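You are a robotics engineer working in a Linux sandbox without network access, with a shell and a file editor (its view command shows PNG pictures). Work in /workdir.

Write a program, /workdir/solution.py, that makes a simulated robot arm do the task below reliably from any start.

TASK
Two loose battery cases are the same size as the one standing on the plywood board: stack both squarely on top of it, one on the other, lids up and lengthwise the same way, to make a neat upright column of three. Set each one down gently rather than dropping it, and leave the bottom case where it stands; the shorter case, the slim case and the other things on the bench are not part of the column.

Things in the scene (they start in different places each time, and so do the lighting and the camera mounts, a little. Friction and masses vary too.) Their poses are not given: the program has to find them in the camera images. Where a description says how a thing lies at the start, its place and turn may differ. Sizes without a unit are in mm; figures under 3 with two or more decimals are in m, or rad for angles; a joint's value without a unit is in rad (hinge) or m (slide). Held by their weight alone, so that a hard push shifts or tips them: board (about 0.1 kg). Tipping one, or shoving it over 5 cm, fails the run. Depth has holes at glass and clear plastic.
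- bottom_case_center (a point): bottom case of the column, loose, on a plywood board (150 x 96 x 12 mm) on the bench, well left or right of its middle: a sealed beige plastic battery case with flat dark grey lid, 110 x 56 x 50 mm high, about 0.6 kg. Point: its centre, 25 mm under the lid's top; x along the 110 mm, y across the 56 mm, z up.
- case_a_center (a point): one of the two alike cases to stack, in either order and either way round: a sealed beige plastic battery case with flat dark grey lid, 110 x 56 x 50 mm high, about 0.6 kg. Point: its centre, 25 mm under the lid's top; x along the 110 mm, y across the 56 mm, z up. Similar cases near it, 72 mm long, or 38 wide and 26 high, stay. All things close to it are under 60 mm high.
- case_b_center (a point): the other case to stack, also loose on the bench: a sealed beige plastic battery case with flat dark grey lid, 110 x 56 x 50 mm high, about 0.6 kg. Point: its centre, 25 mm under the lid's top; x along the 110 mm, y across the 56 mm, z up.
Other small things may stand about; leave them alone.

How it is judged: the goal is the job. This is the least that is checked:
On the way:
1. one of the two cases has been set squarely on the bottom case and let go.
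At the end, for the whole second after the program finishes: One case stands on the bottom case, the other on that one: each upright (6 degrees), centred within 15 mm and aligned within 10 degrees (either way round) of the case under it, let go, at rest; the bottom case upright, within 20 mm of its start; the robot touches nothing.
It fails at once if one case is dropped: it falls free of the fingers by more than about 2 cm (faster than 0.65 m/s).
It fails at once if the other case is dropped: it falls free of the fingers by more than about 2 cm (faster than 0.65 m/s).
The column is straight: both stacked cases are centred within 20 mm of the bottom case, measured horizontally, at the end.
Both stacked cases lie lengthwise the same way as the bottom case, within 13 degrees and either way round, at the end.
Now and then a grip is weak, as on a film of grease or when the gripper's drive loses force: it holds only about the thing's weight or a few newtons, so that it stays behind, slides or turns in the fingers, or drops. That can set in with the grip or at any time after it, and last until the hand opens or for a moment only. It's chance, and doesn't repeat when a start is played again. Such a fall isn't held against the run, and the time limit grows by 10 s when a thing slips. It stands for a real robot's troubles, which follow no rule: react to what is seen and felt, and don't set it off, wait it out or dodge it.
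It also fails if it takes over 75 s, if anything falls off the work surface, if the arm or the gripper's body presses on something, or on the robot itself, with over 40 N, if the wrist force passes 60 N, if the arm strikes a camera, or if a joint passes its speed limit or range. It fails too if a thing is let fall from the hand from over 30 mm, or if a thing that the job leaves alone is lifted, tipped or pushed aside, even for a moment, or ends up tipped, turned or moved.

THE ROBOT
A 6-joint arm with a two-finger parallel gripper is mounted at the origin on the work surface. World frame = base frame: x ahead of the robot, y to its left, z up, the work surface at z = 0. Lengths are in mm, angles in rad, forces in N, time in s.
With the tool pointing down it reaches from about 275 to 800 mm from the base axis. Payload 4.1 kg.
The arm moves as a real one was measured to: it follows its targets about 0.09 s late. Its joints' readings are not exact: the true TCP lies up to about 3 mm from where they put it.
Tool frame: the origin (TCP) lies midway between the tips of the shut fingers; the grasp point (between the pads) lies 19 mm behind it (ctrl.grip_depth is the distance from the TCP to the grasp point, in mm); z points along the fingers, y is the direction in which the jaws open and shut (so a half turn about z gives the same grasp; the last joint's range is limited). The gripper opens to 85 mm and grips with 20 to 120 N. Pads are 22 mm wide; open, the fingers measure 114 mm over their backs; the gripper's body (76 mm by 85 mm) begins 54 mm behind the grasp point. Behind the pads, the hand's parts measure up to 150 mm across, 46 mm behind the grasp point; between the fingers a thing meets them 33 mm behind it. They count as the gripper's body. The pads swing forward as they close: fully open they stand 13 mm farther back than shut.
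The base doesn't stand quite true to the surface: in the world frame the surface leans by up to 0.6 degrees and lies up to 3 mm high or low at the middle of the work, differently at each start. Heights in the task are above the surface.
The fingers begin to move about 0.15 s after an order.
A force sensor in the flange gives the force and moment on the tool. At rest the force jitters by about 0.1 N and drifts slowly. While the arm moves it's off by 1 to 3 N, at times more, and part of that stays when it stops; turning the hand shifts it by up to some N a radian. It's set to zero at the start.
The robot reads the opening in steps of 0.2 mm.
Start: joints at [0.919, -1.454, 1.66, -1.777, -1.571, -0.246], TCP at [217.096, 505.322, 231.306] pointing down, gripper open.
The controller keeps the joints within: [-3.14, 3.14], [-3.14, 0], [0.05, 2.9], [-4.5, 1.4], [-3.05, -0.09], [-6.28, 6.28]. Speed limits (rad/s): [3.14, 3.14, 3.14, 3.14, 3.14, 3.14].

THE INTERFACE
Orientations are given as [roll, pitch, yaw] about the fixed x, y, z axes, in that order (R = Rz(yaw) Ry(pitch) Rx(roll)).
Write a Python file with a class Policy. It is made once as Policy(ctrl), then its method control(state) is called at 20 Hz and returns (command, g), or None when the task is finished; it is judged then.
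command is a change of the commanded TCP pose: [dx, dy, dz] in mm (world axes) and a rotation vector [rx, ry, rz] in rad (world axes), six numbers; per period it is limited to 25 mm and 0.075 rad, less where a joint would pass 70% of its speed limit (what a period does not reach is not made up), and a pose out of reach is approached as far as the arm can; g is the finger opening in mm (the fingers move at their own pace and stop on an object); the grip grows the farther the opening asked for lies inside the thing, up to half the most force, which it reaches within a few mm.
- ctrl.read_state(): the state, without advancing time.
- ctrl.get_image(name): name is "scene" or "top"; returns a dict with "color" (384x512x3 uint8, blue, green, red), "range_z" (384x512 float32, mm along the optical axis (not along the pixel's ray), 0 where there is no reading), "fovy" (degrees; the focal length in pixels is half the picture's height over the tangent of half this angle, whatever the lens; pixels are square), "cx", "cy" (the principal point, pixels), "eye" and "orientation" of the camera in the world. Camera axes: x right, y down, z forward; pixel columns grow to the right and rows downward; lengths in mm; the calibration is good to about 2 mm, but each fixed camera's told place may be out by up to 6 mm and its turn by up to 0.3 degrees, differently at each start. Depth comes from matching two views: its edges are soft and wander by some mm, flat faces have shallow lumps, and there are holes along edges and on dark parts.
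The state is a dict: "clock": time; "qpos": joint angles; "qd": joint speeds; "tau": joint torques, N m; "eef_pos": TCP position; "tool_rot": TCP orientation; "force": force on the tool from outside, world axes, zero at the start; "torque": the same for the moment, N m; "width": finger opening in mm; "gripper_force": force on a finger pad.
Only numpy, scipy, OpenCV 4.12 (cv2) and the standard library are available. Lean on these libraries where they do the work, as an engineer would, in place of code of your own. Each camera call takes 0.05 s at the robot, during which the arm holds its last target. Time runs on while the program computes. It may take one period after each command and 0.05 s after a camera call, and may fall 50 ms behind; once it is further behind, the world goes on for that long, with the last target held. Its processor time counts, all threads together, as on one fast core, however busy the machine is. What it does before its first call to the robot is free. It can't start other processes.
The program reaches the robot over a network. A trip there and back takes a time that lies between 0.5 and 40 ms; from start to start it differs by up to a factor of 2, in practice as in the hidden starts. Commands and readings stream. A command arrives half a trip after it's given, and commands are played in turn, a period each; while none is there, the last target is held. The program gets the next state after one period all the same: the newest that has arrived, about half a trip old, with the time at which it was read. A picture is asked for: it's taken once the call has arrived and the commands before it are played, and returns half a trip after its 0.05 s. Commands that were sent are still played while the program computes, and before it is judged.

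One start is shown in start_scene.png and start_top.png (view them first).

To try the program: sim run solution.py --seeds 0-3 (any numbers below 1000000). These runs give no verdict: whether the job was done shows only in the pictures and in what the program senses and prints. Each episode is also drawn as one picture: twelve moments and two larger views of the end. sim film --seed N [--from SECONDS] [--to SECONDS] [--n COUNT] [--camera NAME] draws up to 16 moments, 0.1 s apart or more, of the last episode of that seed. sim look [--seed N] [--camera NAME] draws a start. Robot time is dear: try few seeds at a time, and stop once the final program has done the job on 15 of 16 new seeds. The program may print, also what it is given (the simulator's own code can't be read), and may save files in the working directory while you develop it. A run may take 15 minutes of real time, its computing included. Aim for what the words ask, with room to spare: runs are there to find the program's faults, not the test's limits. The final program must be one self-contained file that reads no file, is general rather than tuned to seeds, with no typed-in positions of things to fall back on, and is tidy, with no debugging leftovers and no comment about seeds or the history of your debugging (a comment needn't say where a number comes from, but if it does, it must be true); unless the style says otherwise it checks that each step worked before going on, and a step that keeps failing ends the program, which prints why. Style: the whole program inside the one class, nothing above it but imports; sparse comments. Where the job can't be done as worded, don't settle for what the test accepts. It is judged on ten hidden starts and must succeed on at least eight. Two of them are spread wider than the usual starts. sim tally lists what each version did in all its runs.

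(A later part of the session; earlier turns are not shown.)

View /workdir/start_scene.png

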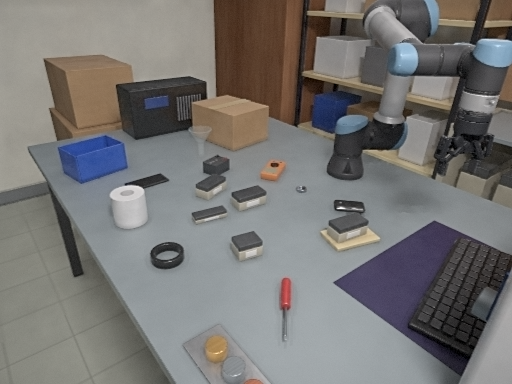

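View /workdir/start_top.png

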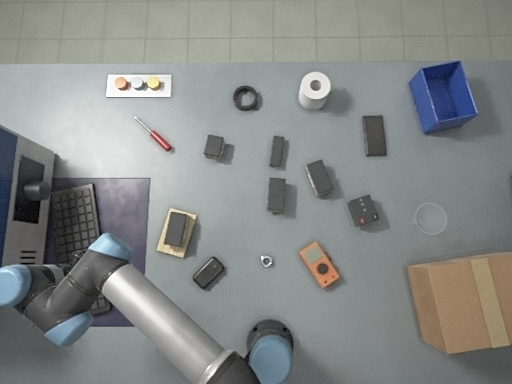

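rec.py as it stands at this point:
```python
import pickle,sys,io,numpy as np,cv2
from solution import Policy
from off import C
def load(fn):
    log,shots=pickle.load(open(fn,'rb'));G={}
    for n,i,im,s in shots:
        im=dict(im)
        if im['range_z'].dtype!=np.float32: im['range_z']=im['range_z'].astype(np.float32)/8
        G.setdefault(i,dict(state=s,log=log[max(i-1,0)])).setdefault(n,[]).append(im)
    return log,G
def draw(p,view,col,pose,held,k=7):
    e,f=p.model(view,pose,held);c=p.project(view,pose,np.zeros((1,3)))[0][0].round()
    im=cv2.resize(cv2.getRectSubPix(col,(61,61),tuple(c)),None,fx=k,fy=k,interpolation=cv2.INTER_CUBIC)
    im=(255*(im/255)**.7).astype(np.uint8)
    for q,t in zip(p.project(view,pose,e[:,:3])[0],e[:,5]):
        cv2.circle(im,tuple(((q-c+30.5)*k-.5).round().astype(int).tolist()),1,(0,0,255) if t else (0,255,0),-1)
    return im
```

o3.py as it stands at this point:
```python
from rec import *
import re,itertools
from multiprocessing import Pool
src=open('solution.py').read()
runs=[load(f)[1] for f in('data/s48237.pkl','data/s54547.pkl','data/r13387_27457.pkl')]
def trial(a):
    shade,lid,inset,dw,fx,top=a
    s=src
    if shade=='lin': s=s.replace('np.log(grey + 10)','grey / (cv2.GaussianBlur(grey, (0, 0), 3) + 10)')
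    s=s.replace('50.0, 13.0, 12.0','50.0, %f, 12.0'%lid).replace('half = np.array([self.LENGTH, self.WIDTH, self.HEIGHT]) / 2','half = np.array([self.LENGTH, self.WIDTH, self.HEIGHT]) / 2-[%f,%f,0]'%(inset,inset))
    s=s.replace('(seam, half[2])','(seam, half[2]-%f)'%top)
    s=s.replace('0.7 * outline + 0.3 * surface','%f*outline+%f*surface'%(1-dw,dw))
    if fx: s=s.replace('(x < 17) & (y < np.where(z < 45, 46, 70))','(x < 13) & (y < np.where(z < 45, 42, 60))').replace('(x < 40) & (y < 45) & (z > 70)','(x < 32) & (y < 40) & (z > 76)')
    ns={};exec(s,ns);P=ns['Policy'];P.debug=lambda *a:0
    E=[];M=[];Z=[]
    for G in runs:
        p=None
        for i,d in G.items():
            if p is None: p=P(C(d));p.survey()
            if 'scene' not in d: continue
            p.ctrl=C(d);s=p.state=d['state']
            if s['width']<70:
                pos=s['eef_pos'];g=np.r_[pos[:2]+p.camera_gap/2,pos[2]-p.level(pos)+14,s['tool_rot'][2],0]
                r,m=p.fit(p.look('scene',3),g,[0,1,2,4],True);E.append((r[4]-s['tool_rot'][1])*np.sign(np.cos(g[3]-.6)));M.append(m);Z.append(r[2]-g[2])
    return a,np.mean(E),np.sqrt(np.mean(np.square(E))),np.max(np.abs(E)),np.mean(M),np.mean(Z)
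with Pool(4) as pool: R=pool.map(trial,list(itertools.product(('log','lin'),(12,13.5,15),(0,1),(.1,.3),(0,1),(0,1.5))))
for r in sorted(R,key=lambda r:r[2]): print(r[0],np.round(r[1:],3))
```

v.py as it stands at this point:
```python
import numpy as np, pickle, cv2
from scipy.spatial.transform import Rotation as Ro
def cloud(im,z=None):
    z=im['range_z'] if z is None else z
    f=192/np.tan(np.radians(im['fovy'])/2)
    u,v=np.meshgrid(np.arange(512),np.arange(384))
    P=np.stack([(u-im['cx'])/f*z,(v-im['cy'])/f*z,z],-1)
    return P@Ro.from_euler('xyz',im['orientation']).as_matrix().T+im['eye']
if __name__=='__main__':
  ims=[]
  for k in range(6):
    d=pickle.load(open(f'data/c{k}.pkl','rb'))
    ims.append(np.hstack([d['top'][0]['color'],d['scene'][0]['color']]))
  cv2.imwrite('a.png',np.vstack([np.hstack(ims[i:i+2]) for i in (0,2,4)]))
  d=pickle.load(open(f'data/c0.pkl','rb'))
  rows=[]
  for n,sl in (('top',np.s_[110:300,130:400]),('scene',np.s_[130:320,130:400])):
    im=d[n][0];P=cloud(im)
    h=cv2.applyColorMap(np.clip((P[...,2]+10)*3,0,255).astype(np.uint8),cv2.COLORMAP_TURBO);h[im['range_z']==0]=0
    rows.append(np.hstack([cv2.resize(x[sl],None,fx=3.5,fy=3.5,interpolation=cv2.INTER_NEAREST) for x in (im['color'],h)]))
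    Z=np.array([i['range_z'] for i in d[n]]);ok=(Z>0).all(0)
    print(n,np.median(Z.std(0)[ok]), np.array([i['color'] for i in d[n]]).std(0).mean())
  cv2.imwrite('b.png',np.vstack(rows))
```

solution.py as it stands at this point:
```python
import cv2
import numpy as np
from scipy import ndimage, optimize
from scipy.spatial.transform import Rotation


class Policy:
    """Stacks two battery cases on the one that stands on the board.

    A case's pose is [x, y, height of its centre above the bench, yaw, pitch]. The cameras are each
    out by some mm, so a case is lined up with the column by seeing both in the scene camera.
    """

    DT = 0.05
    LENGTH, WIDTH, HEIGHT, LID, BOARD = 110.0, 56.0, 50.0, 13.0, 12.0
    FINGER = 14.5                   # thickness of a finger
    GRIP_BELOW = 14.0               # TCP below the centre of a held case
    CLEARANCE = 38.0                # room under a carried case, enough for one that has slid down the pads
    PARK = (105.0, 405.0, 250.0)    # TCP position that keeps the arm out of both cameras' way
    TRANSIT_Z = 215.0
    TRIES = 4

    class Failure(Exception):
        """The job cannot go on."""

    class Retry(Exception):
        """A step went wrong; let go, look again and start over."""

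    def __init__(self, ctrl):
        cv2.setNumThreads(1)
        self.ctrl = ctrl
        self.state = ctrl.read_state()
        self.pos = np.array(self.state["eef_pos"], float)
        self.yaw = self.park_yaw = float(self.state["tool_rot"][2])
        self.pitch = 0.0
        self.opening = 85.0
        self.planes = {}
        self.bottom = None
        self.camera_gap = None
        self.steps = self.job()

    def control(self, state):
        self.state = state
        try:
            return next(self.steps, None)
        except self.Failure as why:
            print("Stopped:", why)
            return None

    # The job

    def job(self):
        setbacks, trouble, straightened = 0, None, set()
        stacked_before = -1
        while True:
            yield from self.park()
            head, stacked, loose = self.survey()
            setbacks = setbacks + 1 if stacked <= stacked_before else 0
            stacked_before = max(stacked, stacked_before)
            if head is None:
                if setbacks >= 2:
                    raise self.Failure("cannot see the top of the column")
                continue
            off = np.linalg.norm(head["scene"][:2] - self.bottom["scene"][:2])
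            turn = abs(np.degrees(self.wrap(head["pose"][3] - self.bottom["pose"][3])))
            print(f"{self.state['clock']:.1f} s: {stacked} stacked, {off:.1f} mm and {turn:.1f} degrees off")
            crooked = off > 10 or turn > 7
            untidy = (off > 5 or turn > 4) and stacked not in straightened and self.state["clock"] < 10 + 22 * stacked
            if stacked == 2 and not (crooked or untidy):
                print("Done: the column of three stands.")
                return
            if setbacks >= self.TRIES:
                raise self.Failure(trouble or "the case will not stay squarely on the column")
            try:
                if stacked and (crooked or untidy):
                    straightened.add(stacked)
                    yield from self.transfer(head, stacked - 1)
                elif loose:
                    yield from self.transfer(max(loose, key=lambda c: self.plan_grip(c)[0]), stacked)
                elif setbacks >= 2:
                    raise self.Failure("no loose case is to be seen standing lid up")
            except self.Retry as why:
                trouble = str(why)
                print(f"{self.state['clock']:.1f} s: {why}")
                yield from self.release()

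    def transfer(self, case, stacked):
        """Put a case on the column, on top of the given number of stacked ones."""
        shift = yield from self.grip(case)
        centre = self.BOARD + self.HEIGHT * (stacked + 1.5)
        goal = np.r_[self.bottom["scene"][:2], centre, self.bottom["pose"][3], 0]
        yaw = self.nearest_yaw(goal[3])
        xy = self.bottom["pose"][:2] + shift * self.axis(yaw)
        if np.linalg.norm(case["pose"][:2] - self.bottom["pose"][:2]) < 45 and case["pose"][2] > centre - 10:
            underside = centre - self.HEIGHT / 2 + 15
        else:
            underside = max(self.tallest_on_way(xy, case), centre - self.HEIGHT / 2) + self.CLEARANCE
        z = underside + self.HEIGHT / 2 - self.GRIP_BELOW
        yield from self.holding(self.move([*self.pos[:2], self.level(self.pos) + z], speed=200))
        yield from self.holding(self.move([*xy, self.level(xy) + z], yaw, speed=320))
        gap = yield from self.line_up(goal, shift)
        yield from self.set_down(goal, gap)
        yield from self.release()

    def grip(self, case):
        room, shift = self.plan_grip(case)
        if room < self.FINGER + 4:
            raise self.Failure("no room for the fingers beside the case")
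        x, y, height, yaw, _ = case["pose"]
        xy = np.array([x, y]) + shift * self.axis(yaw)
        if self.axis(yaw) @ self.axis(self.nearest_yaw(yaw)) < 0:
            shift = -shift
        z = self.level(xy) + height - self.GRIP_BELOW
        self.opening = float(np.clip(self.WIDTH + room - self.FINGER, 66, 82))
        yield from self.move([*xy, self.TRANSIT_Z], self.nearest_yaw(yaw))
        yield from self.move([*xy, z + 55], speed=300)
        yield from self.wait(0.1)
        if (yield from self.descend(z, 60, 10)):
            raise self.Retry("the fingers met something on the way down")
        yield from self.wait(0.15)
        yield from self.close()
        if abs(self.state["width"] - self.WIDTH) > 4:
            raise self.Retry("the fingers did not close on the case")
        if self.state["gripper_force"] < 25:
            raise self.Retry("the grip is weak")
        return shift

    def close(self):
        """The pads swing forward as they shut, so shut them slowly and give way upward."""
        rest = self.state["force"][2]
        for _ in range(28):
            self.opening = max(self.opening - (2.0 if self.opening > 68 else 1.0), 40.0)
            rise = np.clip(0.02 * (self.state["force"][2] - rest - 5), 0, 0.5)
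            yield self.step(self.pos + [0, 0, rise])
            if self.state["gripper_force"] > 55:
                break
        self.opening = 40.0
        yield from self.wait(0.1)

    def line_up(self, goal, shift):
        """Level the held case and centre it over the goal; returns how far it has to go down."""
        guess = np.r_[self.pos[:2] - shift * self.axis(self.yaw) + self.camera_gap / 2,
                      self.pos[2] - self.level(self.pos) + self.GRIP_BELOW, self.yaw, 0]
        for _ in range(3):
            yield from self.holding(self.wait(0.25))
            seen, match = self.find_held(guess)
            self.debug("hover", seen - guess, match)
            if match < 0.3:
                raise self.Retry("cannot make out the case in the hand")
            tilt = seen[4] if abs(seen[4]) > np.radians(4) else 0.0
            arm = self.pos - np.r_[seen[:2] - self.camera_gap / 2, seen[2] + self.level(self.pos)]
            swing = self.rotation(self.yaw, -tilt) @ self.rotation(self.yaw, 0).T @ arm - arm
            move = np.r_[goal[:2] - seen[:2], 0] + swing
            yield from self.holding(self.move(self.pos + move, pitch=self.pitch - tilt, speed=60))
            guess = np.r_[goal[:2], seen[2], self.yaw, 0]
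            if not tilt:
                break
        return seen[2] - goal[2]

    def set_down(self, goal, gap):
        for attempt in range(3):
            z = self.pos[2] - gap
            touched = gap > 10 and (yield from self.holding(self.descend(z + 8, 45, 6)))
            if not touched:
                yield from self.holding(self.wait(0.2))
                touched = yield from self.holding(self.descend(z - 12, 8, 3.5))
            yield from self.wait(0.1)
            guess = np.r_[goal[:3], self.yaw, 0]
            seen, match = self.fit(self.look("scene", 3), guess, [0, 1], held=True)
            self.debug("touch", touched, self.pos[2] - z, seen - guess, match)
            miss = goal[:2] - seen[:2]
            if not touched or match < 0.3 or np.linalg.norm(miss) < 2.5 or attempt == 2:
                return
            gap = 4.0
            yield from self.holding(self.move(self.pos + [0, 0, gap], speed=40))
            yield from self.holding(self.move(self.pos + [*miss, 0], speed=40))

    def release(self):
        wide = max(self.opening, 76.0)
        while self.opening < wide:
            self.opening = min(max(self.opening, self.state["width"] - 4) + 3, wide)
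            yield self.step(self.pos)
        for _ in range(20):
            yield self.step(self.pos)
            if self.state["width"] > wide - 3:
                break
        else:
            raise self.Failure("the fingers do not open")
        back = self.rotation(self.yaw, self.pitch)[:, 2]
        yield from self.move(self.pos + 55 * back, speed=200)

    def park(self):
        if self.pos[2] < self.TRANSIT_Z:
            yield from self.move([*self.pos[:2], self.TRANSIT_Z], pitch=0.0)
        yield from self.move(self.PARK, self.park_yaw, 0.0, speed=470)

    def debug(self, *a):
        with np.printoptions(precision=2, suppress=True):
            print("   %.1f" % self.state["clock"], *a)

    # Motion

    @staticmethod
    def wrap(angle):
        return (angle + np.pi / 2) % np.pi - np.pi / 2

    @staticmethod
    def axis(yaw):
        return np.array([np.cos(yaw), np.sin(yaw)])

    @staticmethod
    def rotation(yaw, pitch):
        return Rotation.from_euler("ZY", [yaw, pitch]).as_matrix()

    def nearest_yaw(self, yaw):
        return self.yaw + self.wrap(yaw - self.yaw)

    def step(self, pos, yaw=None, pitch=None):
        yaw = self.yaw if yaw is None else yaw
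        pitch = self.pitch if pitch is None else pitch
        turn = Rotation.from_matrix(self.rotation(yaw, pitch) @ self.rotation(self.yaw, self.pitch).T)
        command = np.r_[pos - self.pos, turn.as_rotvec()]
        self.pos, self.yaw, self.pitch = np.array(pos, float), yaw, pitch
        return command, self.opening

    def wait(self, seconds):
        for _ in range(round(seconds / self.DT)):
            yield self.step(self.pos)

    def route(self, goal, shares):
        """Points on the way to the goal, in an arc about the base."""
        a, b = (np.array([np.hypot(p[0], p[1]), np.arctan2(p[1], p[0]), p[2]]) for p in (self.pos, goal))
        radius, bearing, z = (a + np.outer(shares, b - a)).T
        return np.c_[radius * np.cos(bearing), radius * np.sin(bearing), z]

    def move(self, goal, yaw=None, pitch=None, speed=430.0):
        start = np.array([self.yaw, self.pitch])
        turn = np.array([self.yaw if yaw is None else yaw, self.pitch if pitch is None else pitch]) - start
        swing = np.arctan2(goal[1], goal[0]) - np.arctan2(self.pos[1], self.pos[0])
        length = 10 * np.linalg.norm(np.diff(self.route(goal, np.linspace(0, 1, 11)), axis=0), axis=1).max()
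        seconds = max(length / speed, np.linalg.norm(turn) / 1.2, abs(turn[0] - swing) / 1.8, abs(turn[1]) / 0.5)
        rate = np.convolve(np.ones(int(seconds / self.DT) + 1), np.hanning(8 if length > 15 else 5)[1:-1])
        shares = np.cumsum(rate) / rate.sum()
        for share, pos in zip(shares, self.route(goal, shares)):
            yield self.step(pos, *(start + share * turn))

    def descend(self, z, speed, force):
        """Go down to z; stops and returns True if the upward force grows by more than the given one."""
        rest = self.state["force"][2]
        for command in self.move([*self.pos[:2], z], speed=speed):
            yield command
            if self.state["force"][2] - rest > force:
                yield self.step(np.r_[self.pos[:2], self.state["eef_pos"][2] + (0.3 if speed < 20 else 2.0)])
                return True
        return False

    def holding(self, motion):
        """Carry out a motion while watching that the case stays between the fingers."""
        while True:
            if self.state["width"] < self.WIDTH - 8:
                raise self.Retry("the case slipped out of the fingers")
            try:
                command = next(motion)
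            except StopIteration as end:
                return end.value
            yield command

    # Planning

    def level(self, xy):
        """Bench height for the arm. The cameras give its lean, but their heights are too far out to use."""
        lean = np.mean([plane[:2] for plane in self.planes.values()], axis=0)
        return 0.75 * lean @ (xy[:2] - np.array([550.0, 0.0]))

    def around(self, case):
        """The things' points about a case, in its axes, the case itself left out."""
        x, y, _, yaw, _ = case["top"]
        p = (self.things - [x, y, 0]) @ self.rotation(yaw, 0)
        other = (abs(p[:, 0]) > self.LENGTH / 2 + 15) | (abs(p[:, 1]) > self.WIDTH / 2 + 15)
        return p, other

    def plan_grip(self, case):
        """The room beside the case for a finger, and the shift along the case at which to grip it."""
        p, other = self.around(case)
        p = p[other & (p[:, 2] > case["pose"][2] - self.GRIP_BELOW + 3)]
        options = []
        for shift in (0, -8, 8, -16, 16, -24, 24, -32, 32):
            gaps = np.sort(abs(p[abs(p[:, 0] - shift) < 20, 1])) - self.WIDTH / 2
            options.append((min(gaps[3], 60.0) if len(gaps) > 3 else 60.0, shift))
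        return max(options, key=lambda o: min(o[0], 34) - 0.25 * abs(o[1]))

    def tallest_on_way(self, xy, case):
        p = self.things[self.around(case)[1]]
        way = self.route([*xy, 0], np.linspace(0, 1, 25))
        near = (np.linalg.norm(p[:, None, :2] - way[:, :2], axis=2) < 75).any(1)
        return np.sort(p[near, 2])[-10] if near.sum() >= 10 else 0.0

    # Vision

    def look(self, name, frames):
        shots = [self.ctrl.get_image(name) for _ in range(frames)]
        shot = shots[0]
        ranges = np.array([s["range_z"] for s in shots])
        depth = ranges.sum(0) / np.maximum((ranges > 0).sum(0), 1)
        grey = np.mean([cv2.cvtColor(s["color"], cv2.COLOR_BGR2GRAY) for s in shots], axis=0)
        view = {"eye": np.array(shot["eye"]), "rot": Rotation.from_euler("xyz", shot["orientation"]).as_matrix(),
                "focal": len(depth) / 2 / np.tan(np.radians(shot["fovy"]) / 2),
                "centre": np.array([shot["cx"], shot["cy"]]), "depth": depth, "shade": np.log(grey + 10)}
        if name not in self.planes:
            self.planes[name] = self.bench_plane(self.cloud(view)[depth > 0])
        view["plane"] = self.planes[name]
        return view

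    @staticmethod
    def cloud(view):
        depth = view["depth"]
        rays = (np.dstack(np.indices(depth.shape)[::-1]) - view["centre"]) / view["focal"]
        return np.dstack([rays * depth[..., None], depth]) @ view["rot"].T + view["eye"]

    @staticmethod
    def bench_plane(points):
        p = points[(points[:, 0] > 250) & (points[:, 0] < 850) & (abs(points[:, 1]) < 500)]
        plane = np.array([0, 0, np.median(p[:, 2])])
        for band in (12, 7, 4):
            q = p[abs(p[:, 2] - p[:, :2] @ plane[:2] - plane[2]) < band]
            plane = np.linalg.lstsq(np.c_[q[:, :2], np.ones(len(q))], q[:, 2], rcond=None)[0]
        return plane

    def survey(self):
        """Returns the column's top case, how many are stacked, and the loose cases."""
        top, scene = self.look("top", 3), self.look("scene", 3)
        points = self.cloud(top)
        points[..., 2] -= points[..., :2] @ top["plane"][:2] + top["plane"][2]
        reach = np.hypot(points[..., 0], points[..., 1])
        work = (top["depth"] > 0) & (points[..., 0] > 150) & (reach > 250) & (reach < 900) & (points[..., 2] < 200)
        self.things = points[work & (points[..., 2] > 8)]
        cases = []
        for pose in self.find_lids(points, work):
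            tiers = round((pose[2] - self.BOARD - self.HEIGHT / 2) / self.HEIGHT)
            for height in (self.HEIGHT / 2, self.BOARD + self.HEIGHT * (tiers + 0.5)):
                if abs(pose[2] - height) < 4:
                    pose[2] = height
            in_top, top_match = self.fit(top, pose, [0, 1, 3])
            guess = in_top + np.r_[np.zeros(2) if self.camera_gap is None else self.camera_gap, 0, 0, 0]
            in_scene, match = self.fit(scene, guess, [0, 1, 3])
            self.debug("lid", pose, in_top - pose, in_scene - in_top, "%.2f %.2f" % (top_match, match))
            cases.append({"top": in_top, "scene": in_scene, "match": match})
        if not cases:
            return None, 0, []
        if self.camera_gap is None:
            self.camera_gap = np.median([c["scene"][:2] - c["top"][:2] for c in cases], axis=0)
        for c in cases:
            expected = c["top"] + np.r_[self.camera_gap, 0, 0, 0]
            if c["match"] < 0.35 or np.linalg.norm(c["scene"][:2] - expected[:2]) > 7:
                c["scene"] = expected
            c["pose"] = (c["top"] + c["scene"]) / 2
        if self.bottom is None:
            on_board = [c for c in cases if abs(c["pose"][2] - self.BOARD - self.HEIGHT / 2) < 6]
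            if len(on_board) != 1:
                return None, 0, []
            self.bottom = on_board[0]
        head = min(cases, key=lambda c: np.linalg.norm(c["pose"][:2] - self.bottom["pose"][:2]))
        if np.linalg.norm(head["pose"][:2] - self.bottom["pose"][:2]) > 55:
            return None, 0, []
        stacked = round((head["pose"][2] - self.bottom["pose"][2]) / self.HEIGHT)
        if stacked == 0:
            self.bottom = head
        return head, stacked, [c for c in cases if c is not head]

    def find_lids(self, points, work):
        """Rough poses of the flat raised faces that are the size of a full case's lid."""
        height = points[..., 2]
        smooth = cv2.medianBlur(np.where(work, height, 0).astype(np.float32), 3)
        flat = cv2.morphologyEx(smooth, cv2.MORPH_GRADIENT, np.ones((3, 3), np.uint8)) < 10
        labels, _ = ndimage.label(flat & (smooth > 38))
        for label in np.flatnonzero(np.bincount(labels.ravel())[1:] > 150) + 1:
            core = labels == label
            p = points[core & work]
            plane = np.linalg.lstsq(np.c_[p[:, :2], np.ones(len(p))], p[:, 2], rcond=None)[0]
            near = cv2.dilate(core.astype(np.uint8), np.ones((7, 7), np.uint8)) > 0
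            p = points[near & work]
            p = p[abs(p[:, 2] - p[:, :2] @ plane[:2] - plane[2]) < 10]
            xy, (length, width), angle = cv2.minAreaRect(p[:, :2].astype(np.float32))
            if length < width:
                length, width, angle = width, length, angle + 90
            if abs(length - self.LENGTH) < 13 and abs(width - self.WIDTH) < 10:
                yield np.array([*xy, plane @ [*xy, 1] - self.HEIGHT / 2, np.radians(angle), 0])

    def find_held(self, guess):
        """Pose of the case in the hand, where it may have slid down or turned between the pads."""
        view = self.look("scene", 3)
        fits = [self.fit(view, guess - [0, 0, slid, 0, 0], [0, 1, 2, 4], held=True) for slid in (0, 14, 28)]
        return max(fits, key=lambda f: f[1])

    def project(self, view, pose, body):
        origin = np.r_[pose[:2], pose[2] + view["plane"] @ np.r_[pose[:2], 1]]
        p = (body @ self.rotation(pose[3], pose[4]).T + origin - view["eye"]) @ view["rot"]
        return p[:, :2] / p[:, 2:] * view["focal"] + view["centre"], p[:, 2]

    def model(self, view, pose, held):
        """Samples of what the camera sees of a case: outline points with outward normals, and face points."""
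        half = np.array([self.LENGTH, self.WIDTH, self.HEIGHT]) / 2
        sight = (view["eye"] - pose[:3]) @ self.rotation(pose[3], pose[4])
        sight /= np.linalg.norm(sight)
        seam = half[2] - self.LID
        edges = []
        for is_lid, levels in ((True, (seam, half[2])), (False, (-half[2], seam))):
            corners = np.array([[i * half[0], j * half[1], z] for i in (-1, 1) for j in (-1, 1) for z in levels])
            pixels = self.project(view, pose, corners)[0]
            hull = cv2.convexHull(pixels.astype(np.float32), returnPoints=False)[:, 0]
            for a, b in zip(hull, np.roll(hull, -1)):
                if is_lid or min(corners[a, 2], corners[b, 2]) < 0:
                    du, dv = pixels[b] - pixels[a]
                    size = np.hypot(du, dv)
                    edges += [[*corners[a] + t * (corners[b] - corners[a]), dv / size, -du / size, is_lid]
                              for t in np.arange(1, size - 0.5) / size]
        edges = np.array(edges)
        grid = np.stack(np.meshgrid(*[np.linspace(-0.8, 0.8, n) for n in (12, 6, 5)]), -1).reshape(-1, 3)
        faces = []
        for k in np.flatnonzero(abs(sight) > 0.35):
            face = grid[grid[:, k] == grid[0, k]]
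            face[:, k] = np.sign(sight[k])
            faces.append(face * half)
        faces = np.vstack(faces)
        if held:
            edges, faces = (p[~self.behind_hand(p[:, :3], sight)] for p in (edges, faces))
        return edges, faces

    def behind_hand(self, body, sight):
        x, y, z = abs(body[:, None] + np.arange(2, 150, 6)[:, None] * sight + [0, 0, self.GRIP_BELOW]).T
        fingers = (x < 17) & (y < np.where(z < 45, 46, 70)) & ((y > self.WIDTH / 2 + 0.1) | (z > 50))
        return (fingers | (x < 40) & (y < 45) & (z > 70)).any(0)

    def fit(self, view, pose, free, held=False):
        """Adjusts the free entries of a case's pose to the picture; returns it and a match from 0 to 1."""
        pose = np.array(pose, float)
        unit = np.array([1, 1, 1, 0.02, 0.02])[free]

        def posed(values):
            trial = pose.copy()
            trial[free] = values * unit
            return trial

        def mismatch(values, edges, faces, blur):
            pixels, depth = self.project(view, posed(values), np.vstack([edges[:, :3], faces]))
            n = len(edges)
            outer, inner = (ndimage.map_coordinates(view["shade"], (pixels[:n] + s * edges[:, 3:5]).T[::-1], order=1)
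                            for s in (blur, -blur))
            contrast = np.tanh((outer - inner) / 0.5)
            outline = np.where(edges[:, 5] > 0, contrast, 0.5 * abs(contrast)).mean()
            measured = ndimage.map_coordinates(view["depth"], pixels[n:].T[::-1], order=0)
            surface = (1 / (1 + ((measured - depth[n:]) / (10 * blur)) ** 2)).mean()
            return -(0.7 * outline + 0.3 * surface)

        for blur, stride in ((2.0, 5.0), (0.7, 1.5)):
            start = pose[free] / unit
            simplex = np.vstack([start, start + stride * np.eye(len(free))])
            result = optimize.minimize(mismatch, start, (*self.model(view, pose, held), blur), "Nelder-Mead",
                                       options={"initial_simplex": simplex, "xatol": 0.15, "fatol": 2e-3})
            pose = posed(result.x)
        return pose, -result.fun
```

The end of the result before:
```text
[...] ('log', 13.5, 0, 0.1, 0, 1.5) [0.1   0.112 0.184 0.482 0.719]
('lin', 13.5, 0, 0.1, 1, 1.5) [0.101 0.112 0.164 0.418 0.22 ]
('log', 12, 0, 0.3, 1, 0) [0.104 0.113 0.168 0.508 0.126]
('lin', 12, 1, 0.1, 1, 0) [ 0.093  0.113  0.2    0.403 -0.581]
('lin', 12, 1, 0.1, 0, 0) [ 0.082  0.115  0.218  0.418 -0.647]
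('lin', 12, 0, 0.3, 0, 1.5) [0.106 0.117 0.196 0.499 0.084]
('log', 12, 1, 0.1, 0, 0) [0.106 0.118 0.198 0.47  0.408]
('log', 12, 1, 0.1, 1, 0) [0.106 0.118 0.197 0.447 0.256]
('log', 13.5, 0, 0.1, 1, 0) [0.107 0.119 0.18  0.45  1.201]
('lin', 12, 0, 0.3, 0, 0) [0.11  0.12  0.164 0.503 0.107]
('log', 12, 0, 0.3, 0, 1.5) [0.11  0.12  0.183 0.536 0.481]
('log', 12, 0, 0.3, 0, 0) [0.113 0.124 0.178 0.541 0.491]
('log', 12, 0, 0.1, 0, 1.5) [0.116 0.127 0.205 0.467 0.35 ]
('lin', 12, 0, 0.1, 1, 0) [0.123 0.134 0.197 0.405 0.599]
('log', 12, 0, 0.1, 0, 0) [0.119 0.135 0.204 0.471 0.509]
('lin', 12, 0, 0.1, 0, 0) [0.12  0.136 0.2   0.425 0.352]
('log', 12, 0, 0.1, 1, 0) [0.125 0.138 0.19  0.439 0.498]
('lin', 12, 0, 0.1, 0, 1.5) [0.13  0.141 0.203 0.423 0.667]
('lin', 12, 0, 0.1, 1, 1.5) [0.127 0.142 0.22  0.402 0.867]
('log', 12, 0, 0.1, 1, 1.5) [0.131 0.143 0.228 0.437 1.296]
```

```bash
cd /workdir; python3 - <<'E'
s=open('o3.py').read()
s=s.replace("shade,lid,inset,dw,fx,top=a","shade,lid,inset,dw,fx,top,bot=a")
s=s.replace("    ns={}","    s=s.replace('(-half[2], seam)','(-half[2]+%f, seam)'%bot)\n    ns={}")
s=s.replace("('log','lin'),(12,13.5,15),(0,1),(.1,.3),(0,1),(0,1.5)","('log',),(14,15,16,17),(1,1.7),(.3,),(1,),(0,1.2,2.4),(-1,0,1.2)")
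open('o3.py','w').write(s)
E
OMP_NUM_THREADS=1 python3 o3.py | head -40
```

```text
('log', 16, 1, 0.3, 1, 2.4, 1.2) [ 0.004  0.018  0.039  0.558 -1.938]
('log', 17, 1, 0.3, 1, 2.4, 1.2) [-0.007  0.02   0.045  0.549 -1.975]
('log', 17, 1.7, 0.3, 1, 1.2, 1.2) [-0.008  0.021  0.044  0.552 -1.797]
('log', 17, 1.7, 0.3, 1, 2.4, 1.2) [-0.007  0.021  0.041  0.558 -1.704]
('log', 16, 1.7, 0.3, 1, 2.4, 0) [ 1.000e-03  2.200e-02  4.500e-02  5.600e-01 -1.816e+00]
('log', 16, 1.7, 0.3, 1, 1.2, 1.2) [ 0.005  0.022  0.048  0.562 -1.923]
('log', 17, 1.7, 0.3, 1, 2.4, 0) [-0.003  0.022  0.049  0.556 -1.609]
('log', 16, 1, 0.3, 1, 1.2, 1.2) [ 0.007  0.023  0.045  0.551 -1.813]
('log', 17, 1, 0.3, 1, 1.2, 1.2) [-0.006  0.024  0.04   0.544 -1.903]
('log', 17, 1, 0.3, 1, 2.4, 0) [ 0.004  0.024  0.076  0.547 -1.423]
('log', 16, 1, 0.3, 1, 2.4, 0) [ 0.006  0.024  0.055  0.553 -1.752]
('log', 17, 1, 0.3, 1, 0, 1.2) [ 0.003  0.025  0.053  0.536 -1.463]
('log', 16, 1.7, 0.3, 1, 2.4, 1.2) [ 0.009  0.025  0.047  0.56  -1.523]
('log', 15, 1, 0.3, 1, 2.4, 1.2) [ 0.018  0.025  0.046  0.561 -1.909]
('log', 16, 1.7, 0.3, 1, 0, 1.2) [ 0.005  0.025  0.055  0.555 -1.836]
('log', 15, 1.7, 0.3, 1, 1.2, 1.2) [ 0.015  0.025  0.056  0.564 -1.84 ]
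('log', 17, 1.7, 0.3, 1, 1.2, 0) [-0.006  0.025  0.055  0.553 -1.714]
('log', 17, 1.7, 0.3, 1, 1.2, -1) [ 1.000e-03  2.600e-02  5.500e-02  5.460e-01 -1.337e+00]
('log', 16, 1.7, 0.3, 1, 1.2, -1) [ 0.014  0.027  0.049  0.549 -1.28 ]
('log', 17, 1.7, 0.3, 1, 0, 0) [-1.000e-03  2.800e-02  5.400e-02  5.440e-01 -1.426e+00]
('log', 16, 1.7, 0.3, 1, 1.2, 0) [ 0.013  0.028  0.05   0.556 -1.409]
('log', 17, 1.7, 0.3, 1, 0, 1.2) [ 0.005  0.029  0.072  0.542 -1.359]
('log', 17, 1, 0.3, 1, 0, 0) [ 0.011  0.029  0.083  0.535 -1.008]
('log', 16, 1.7, 0.3, 1, 0, 0) [ 0.013  0.029  0.053  0.552 -1.437]
('log', 17, 1, 0.3, 1, 2.4, -1) [ 0.003  0.029  0.089  0.539 -1.302]
('log', 16, 1, 0.3, 1, 0, 1.2) [ 0.012  0.03   0.093  0.545 -1.502]
('log', 15, 1.7, 0.3, 1, 2.4, 0) [ 0.019  0.03   0.065  0.556 -1.511]
('log', 17, 1.7, 0.3, 1, 2.4, -1) [ 0.004  0.031  0.09   0.549 -1.138]
('log', 16, 1, 0.3, 1, 1.2, 0) [ 0.016  0.031  0.077  0.547 -1.447]
('log', 15, 1, 0.3, 1, 1.2, 1.2) [ 0.023  0.031  0.073  0.557 -1.822]
('log', 17, 1.7, 0.3, 1, 0, -1) [ 0.011  0.033  0.095  0.538 -0.895]
('log', 15, 1.7, 0.3, 1, 2.4, 1.2) [ 0.02   0.033  0.072  0.558 -1.479]
('log', 14, 1.7, 0.3, 1, 1.2, 1.2) [ 0.023  0.034  0.093  0.559 -1.92 ]
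('log', 16, 1, 0.3, 1, 0, -1) [ 0.02   0.034  0.068  0.536 -1.164]
('log', 15, 1.7, 0.3, 1, 2.4, -1) [ 0.024  0.035  0.064  0.545 -1.254]
('log', 16, 1.7, 0.3, 1, 2.4, -1) [ 0.013  0.035  0.109  0.55  -1.184]
('log', 17, 1, 0.3, 1, 0, -1) [ 0.015  0.035  0.105  0.531 -0.837]
('log', 17, 1, 0.3, 1, 1.2, -1) [ 0.015  0.036  0.095  0.532 -0.786]
('log', 15, 1.7, 0.3, 1, 1.2, 0) [ 0.027  0.036  0.079  0.556 -1.336]
('log', 15, 1.7, 0.3, 1, 0, 0) [ 0.027  0.037  0.065  0.552 -1.547]
```

```bash
cd /workdir; python3 - <<'E'
s=open('solution.py').read()
def rep(a,b):
    global s
    assert s.count(a)==1,a
    s=s.replace(a,b)
def block(a,b,new):
    global s
    i=s.index(a);j=s.index(b);s=s[:i]+new+s[j:]
rep("50.0, 13.0, 12.0\n","50.0, 16.0, 12.0\n    ROUNDING = 1.5                  # a case's rounded edges show this far inside its size\n")
rep("self.HEIGHT]) / 2\n","self.HEIGHT]) / 2 - self.ROUNDING\n")
rep("seam = half[2] - self.LID","seam = self.HEIGHT / 2 - self.LID")
rep("(x < 17) & (y < np.where(z < 45, 46, 70))","(x < 13) & (y < np.where(z < 45, 42, 60))")
rep("(x < 40) & (y < 45) & (z > 70)","(x < 32) & (y < 40) & (z > 76)")
rep("        self.bottom = None\n","        self.column = []            # the column's cases from the bottom up, as last seen\n        self.things = None          # points of everything that stands on the bench\n")
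rep("self.camera_gap = None\n","self.camera_gap = None      # where the scene camera sees a thing, less where the top one does\n")
block("    def job(self):","    def grip(self, case):",'''    def job(self):
        best, setbacks, trouble = -1, 0, None
        straightened = set()
        while True:
            yield from self.park()
            try:
                stacked, loose = self.survey()
                if stacked > best:
                    best, setbacks, trouble = stacked, 0, None
                off, turn = self.misfit()
                print(f"{self.state['clock']:.1f} s: {stacked} stacked, {off:.1f} mm and {turn:.1f} degrees out of line")
                in_time = self.state["clock"] < (36 if stacked == 1 else 56)
                untidy = (off > 5 or turn > 4) and in_time and stacked not in straightened
                straighten = untidy or off > 12 or turn > 8
                if stacked == 2 and not straighten:
                    print("Done: the column of three stands.")
                    return
                if setbacks >= self.TRIES:
                    raise self.Retry(trouble or "the case does not stay squarely on the column")
                if straighten:
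                    straightened.add(stacked)
                    yield from self.transfer(self.column[-1], self.column[:-1])
                elif loose:
                    yield from self.transfer(max(loose, key=lambda c: self.plan_grip(c)[0]), self.column)
                else:
                    raise self.Retry("no loose case is to be seen standing lid up")
            except self.Retry as why:
                trouble = str(why)
                if setbacks >= self.TRIES:
                    raise self.Failure(trouble)
                print(f"{self.state['clock']:.1f} s: {trouble}")
                yield from self.release()
            setbacks += 1

    def misfit(self):
        """How far the column's top case is out of line with those under it, in mm and degrees."""
        head = self.column[-1]
        return (max(np.linalg.norm(head["scene"][:2] - c["scene"][:2]) for c in self.column),
                max(abs(np.degrees(self.wrap(head["pose"][3] - c["pose"][3]))) for c in self.column))

    def transfer(self, case, under):
        """Pick a case up and set it on the cases given."""
        shift = yield from self.grip(case)
        seat = self.BOARD + self.HEIGHT * len(under)
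        yaw = self.nearest_yaw(under[0]["pose"][3])
        goal = np.r_[np.mean([c["scene"][:2] for c in under], axis=0), seat + self.HEIGHT / 2, yaw, 0]
        xy = goal[:2] - self.camera_gap / 2 + shift * self.axis(yaw)
        if case is self.column[-1]:
            underside = seat + 15
        else:
            underside = max(self.tallest_on_way(xy, case), seat) + self.CLEARANCE
        z = underside + self.HEIGHT / 2 - self.GRIP_BELOW
        yield from self.holding(self.move([*self.pos[:2], self.level(self.pos) + z], speed=200))
        yield from self.holding(self.arrive([*xy, self.level(xy) + z], yaw, 320))
        yield from self.set_down(goal, shift)
        yield from self.release()

''')
rep('''        yield from self.move([*xy, z + 55], speed=300)
        yield from self.wait(0.1)
''','''        yield from self.arrive([*xy, z + 55], self.yaw, 300)
''')
block("    def line_up(self","    def release(self):",'''    def set_down(self, goal, shift):
        """Line the held case up by eye, lower it until it is felt to bear, and correct it while it is off."""
        seen = np.r_[self.pos[:2] - shift * self.axis(self.yaw) + self.camera_gap / 2,
                     self.pos[2] - self.level(self.pos) + self.GRIP_BELOW, self.yaw, 0]
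        lowest = self.level(self.pos) + goal[2] - self.GRIP_BELOW - 9
        view = self.look("scene", 3)
        found, match = max((self.fit(view, seen - [0, 0, slid, 0, 0], [0, 1, 2, 4], held=True) for slid in (0, 14, 28)),
                           key=lambda fit: fit[1])
        self.debug("hover", found - seen, match)
        if match > self.MATCH:
            seen = found
        gap = seen[2] - goal[2] - self.LENGTH / 2 * abs(np.sin(seen[4])) if match > self.MATCH else 0.0
        tilt = seen[4] if abs(seen[4]) > np.radians(6) else 0.0
        for _ in range(3):
            yield from self.holding(self.line_up(seen, goal, tilt))
            gap = min(gap, self.pos[2] - lowest - 9)
            if not (gap > 10 and (yield from self.holding(self.descend(self.pos[2] - gap + 8, 45, 6)))):
                yield from self.holding(self.wait(0.2))
                if not (yield from self.holding(self.descend(lowest, 8, 3.5))):
                    self.debug("no touch")
                    return
            yield from self.wait(0.1)
            view = self.look("scene", 3)
            seen, match = self.fit(view, goal, [0, 1, 2, 4], held=True)
            self.debug("touch", self.pos[2] - lowest - 9, seen - goal, match)
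            tilt = seen[4] if abs(seen[4]) > np.radians(4) and seen[2] > goal[2] + 2 else 0.0
            if not tilt and abs(seen[2] - goal[2]) < 4:
                seen, match = self.fit(view, np.r_[seen[:2], goal[2:]], [0, 1], held=True)
                self.debug("     ", seen - goal, match)
            if match < self.MATCH or not tilt and np.linalg.norm(seen[:2] - goal[:2]) < 2.5 or _ == 2:
                return
            gap = 4.0
            seen[2] += gap
            yield from self.holding(self.move(self.pos + [0, 0, gap], speed=40))

    def line_up(self, seen, goal, tilt):
        """Bring the held case over the goal, turning it level about its own centre."""
        pitch = np.clip(self.pitch - tilt, -0.45, 0.45)
        arm = self.pos - np.r_[seen[:2] - self.camera_gap / 2, seen[2] + self.level(self.pos)]
        swing = self.rotation(self.yaw, pitch) @ self.rotation(self.yaw, self.pitch).T @ arm - arm
        yield from self.move(self.pos + swing + np.r_[goal[:2] - seen[:2], 0], pitch=pitch, speed=60)

''')
rep("    TRIES = 4\n","    MATCH = 0.33                    # least match at which a fitted pose is believed\n    TRIES = 4\n")
rep("    def descend(self",'''    def arrive(self, goal, yaw, speed):
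        """Move, let the arm settle and make sure that it got there."""
        for _ in range(2):
            yield from self.move(goal, yaw, speed=speed)
            yield from self.wait(0.25)
            if np.linalg.norm(self.state["eef_pos"] - self.pos) < 3:
                return
            yield from self.wait(0.2)
            self.debug("resync", self.state["eef_pos"] - self.pos)
            self.pos = np.array(self.state["eef_pos"], float)
            self.yaw = self.nearest_yaw(self.state["tool_rot"][2])
        raise self.Failure("the arm does not reach its target")

    def descend(self''')
block("    def survey(self):","    def find_lids(self",'''    def survey(self):
        """Updates the column; returns how many cases are stacked on the bottom one, and the loose ones."""
        cases = self.find_cases()
        if not self.column:
            self.column = [c for c in cases if abs(c["pose"][2] - self.BOARD - self.HEIGHT / 2) < 6]
            if len(self.column) != 1:
                self.column = []
                raise self.Retry("cannot tell which case stands on the board")
        bottom = self.column[0]["pose"]
        head = min(cases, key=lambda c: np.linalg.norm(c["pose"][:2] - bottom[:2]))
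        stacked = round((head["pose"][2] - bottom[2]) / self.HEIGHT)
        if np.linalg.norm(head["pose"][:2] - bottom[:2]) > 55 or stacked > len(self.column):
            raise self.Retry("cannot see the top of the column")
        self.column[stacked:] = [head]
        return stacked, [c for c in cases if c is not head]

    def find_cases(self):
        """Each full-size case that shows its lid: its pose in each camera and the mean of the two."""
        top, scene = self.look("top", 3), self.look("scene", 3)
        points = self.cloud(top)
        points[..., 2] -= points[..., :2] @ top["plane"][:2] + top["plane"][2]
        reach = np.hypot(points[..., 0], points[..., 1])
        work = (top["depth"] > 0) & (points[..., 0] > 150) & (reach > 250) & (reach < 900) & (points[..., 2] < 200)
        self.things = points[work & (points[..., 2] > 8)]
        bench_shade = np.median(top["shade"][work & (points[..., 2] < 8)])
        cases = []
        for pose, face in self.find_lids(points, work):
            tiers = round((pose[2] - self.BOARD - self.HEIGHT / 2) / self.HEIGHT)
            for height in (self.HEIGHT / 2, self.BOARD + self.HEIGHT * (tiers + 0.5)):
                if abs(pose[2] - height) < 4:
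                    pose[2] = height
            in_top, top_match = self.fit(top, pose, [0, 1, 3])
            guess = in_top + np.r_[np.zeros(2) if self.camera_gap is None else self.camera_gap, 0, 0, 0]
            in_scene, match = self.fit(scene, guess, [0, 1, 3])
            self.debug("lid", pose, in_top - pose, in_scene - in_top, "%.2f %.2f %.2f" % (top_match, match, np.median(top["shade"][face]) - bench_shade))
            if np.median(top["shade"][face]) < bench_shade or min(top_match, match) > 0.42:
                cases.append({"top": in_top, "scene": in_scene, "match": match})
        if not cases:
            raise self.Retry("no case is to be seen")
        if self.camera_gap is None:
            self.camera_gap = np.median([c["scene"][:2] - c["top"][:2] for c in cases], axis=0)
        for c in cases:
            expected = c["top"] + np.r_[self.camera_gap, 0, 0, 0]
            if c["match"] < self.MATCH or np.linalg.norm(c["scene"][:2] - expected[:2]) > 7:
                c["scene"] = expected
            c["pose"] = (c["top"] + c["scene"]) / 2
        return cases

''')
rep("np.radians(angle), 0])","np.radians(angle), 0]), core")
block("    def find_held(self","    def project(self","")
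rep('''        wide = max(self.opening, 76.0)
''','''        wide = 76.0
''')
open('solution.py','w').write(s)
w=open('wrap.txt').read()
w=w.replace("me.shots.append((n,len(me.log),im,dict(me.state)))","(len(me.shots)<60) and me.shots.append((n,len(me.log),dict(im,range_z=np.clip(im['range_z']*8,0,65000).astype(np.uint16)),dict(me.state)))")
w=w.replace("if r is None:","if r is None or len(self.log)==1350:")
open('wrap.txt','w').write(w)
E
cat > o4.py <<'E'
from rec import *
for k in range(6):
    p=Policy(C(pickle.load(open(f'data/c{k}.pkl','rb'))));p.survey();print()
E
python3 o4.py;  cat solution.py wrap.txt > dev.py; time sim run dev.py --seeds 2-5 | grep -v ' lid '
```

```text
   0.0 lid [707.7   85.55  25.     2.82   0.  ] [ 3.18 -1.38  0.    0.05  0.  ] [-1.68  3.58  0.   -0.    0.  ] 0.47 0.60 -0.28
   0.0 lid [ 617.86 -113.34   25.      0.72    0.  ] [ 0.01 -3.28  0.   -0.04  0.  ] [0.06 4.04 0.   0.02 0.  ] 0.53 0.55 -0.40
   0.0 lid [ 513.51 -301.92   37.      0.86    0.  ] [-0.07 -0.82  0.    0.03  0.  ] [0.41 3.37 0.   0.   0.  ] 0.59 0.53 -0.44

   0.0 lid [689.85  34.25  25.     2.67   0.  ] [ 1.21 -3.07  0.   -0.01  0.  ] [ 8.97 -6.16  0.    0.01  0.  ] 0.47 0.59 -0.35
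   0.0 lid [564.35 -57.88  25.     0.25   0.  ] [ 3.33 -3.14  0.   -0.02  0.  ] [ 7.   -4.64  0.    0.01  0.  ] 0.47 0.51 -0.43
   0.0 lid [ 533.3  -334.38   37.      0.02    0.  ] [-0.2  -2.57  0.    0.01  0.  ] [ 8.21 -6.19  0.    0.    0.  ] 0.52 0.59 -0.34

   0.0 lid [663.27   8.52  25.     2.4    0.  ] [ 2.44 -2.03  0.    0.05  0.  ] [-6.51  4.3   0.   -0.    0.  ] 0.57 0.63 -0.46
   0.0 lid [644.28 208.32  25.     2.74   0.  ] [ 1.47 -2.61  0.    0.03  0.  ] [-7.41  4.47  0.   -0.01  0.  ] 0.56 0.60 -0.35
   0.0 lid [420.51 374.91  37.     0.1    0.  ] [ 1.55 -0.67  0.    0.01  0.  ] [-6.22  6.16  0.   -0.02  0.  ] 0.49 0.61 -0.09

   0.0 lid [582.28 289.52  25.     1.96   0.  ] [ 0.52 -1.42  0.   -0.01  0.  ] [-7.7   1.15  0.    0.    0.  ] 0.56 0.56 -0.35
   0.0 lid [454.19 102.32  25.     0.5    0.  ] [ 0.86 -1.25  0.    0.    0.  ] [-8.7   0.69  0.   -0.02  0.  ] 0.48 0.56 -0.47
   0.0 lid [ 442.26 -271.31   37.      0.08    0.  ] [ 2.12 -1.99  0.   -0.01  0.  ] [-8.63 -0.08  0.   -0.    0.  ] 0.55 0.56 -0.41

   0.0 lid [ 682.44 -122.69   25.      2.19    0.  ] [ 1.47 -1.73  0.   -0.01  0.  ] [4.83 2.57 0.   0.02 0.  ] 0.50 0.57 -0.32
   0.0 lid [695.6  138.15  25.     0.73   0.  ] [ 0.29 -1.19  0.    0.02  0.  ] [4.11 0.66 0.   0.02 0.  ] 0.47 0.55 -0.29
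   0.0 lid [ 546.28 -411.87   37.      2.84    0.  ] [ 1.81 -3.89  0.   -0.    0.  ] [6.29 4.12 0.   0.06 0.  ] 0.55 0.55 -0.44

   0.0 lid [656.17  50.46  25.     0.3    0.  ] [ 7.3   0.34  0.   -0.04  0.  ] [-2.42  3.49  0.    0.01  0.  ] 0.50 0.50 -0.46
   0.0 lid [533.78 326.61  37.     0.16   0.  ] [ 1.74 -0.22  0.   -0.03  0.  ] [2.7  2.12 0.   0.04 0.  ] 0.55 0.56 -0.64
   0.0 lid [570.7  -64.54  25.     3.06   0.  ] [ 2.68 -0.06  0.   -0.    0.  ] [3.97 3.82 0.   0.01 0.  ] 0.47 0.54 -0.37

seed 2: ran (32.85 s, 0.15 s of it while the program computed)
  peaks (forces smoothed over 0.04 s; joint_speed as a share of its limit): {'wrist_N': 9.47, 'joint_speed': 0.47}
  printed:
    /workdir/data/r13788_54547.pkl
    0.6 s: 0 stacked, 0.0 mm and 0.0 degrees out of line
       10.0 hover [ 2.92  2.43 -1.74  0.    0.02] 0.5232903548408541
       12.6 touch 5.788597161460359 [0.93 0.24 0.8  0.   0.01] 0.5761420773403261
       12.6       [-0.4  -0.53  0.    0.    0.  ] 0.5699732678390736
    16.4 s: 1 stacked, 1.0 mm and 0.7 degrees out of line
       25.1 hover [ 1.66  1.49 -1.32  0.   -0.01] 0.5715665321772535
       28.1 touch 0.7718748244121656 [-0.02  1.08  0.26  0.    0.  ] 0.5350246578322988
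       28.1       [-0.25  0.96  0.    0.    0.  ] 0.5265273304926117
    31.0 s: 2 stacked, 1.0 mm and 1.4 degrees out of line
    Done: the column of three stands.
seed 3: ran (38.58 s, 0.07 s of it while the program computed)
  peaks (forces smoothed over 0.04 s; joint_speed as a share of its limit): {'wrist_N': 8.02, 'joint_speed': 0.39}
  printed:
    /workdir/data/r13788_52836.pkl
    0.6 s: 0 stacked, 0.0 mm and 0.0 degrees out of line
       9.9 hover [ 1.78 -4.62  0.53  0.   -0.01] 0.48819036525933146
       13.1 touch -0.31453099168930976 [-2.05  1.95  3.27  0.    0.03] 0.49191450940192893
       13.1       [-0.81  1.67  0.    0.    0.  ] 0.43416859308961675
    17.5 s: 1 stacked, 2.5 mm and 0.4 degrees out of line
       26.3 hover [ 1.67 -2.37 -5.93  0.   -0.11] 0.5062592848950849
       29.9 touch 6.074071859507455 [-0.14 -0.69  6.33  0.    0.1 ] 0.5164252554218842
       32.5 touch 0.704031313425844 [ 0.59 -0.14  0.41  0.    0.01] 0.4940719193112074
       32.5       [0.52 0.43 0.   0.   0.  ] 0.4990085443766453
    36.8 s: 2 stacked, 3.5 mm and 0.3 degrees out of line
    Done: the column of three stands.
seed 4: ran (32.98 s, 0.07 s of it while the program computed)
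  peaks (forces smoothed over 0.04 s; joint_speed as a share of its limit): {'wrist_N': 8.93, 'joint_speed': 0.3}
  printed:
    /workdir/data/r13789_48237.pkl
    0.6 s: 0 stacked, 0.0 mm and 0.0 degrees out of line
       9.4 hover [-2.85 -0.79  0.47  0.    0.03] 0.5776990796465203
       12.5 touch 0.30639992056333654 [0.9  0.4  0.42 0.   0.  ] 0.5905513893930682
       12.5       [0.37 0.4  0.   0.   0.  ] 0.585210506104686
    15.7 s: 1 stacked, 1.7 mm and 0.5 degrees out of line
       24.9 hover [ 0.56 -0.76  0.15  0.    0.04] 0.5802400861648035
       28.1 touch 0.6166138403352619 [0.08 0.47 1.33 0.   0.03] 0.601628494556762
       28.1       [0.57 0.58 0.   0.   0.  ] 0.5834769988908836
    31.2 s: 2 stacked, 1.5 mm and 0.3 degrees out of line
    Done: the column of three stands.
seed 5: ran (40.77 s, 0.07 s of it while the program computed)
  peaks (forces smoothed over 0.04 s; joint_speed as a share of its limit): {'wrist_N': 9.4, 'joint_speed': 0.39}
  printed:
    /workdir/data/r13788_48111.pkl
    0.6 s: 0 stacked, 0.0 mm and 0.0 degrees out of line
       9.9 hover [-0.94  2.05  0.02  0.   -0.02] 0.3317656691610115
       12.9 touch 0.3821511797969066 [ 1.    1.12  1.86  0.   -0.03] 0.5376057904447472
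       12.9       [ 1.61 -1.89  0.    0.    0.  ] 0.5206774748554821
    17.9 s: 1 stacked, 2.0 mm and 1.2 degrees out of line
       27.7 hover [ 7.86  0.37 -1.44  0.   -0.01] 0.3313274015155739
       30.9 touch -0.20807636868879342 [ 2.17 -0.5  -1.01  0.    0.01] 0.39575031671600525
       30.9       [2.89 0.23 0.   0.   0.  ] 0.39052413689108234
       32.5 touch -0.21381745058182844 [-5.1   2.1  -0.81  0.    0.  ] 0.32326618392993567
       32.5       [-6.81  0.87  0.    0.    0.  ] 0.3784992445068378
       34.2 touch -0.20598831073441204 [-4.49  0.79 -1.13  0.    0.03] 0.39792518101662755
       34.2       [-3.5   1.02  0.    0.    0.  ] 0.3878999168192233
    39.0 s: 2 stacked, 1.5 mm and 0.6 degrees out of line
    Done: the column of three stands.
seed 2 drawn, picture: /workdir/pics/film_16_2.png
seed 3 drawn, picture: /workdir/pics/film_16_3.png
seed 4 drawn, picture: /workdir/pics/film_16_4.png
seed 5 drawn, picture: /workdir/pics/film_16_5.png
4 run

real	0m37.848s
user	0m0.018s
sys	0m0.012s
```

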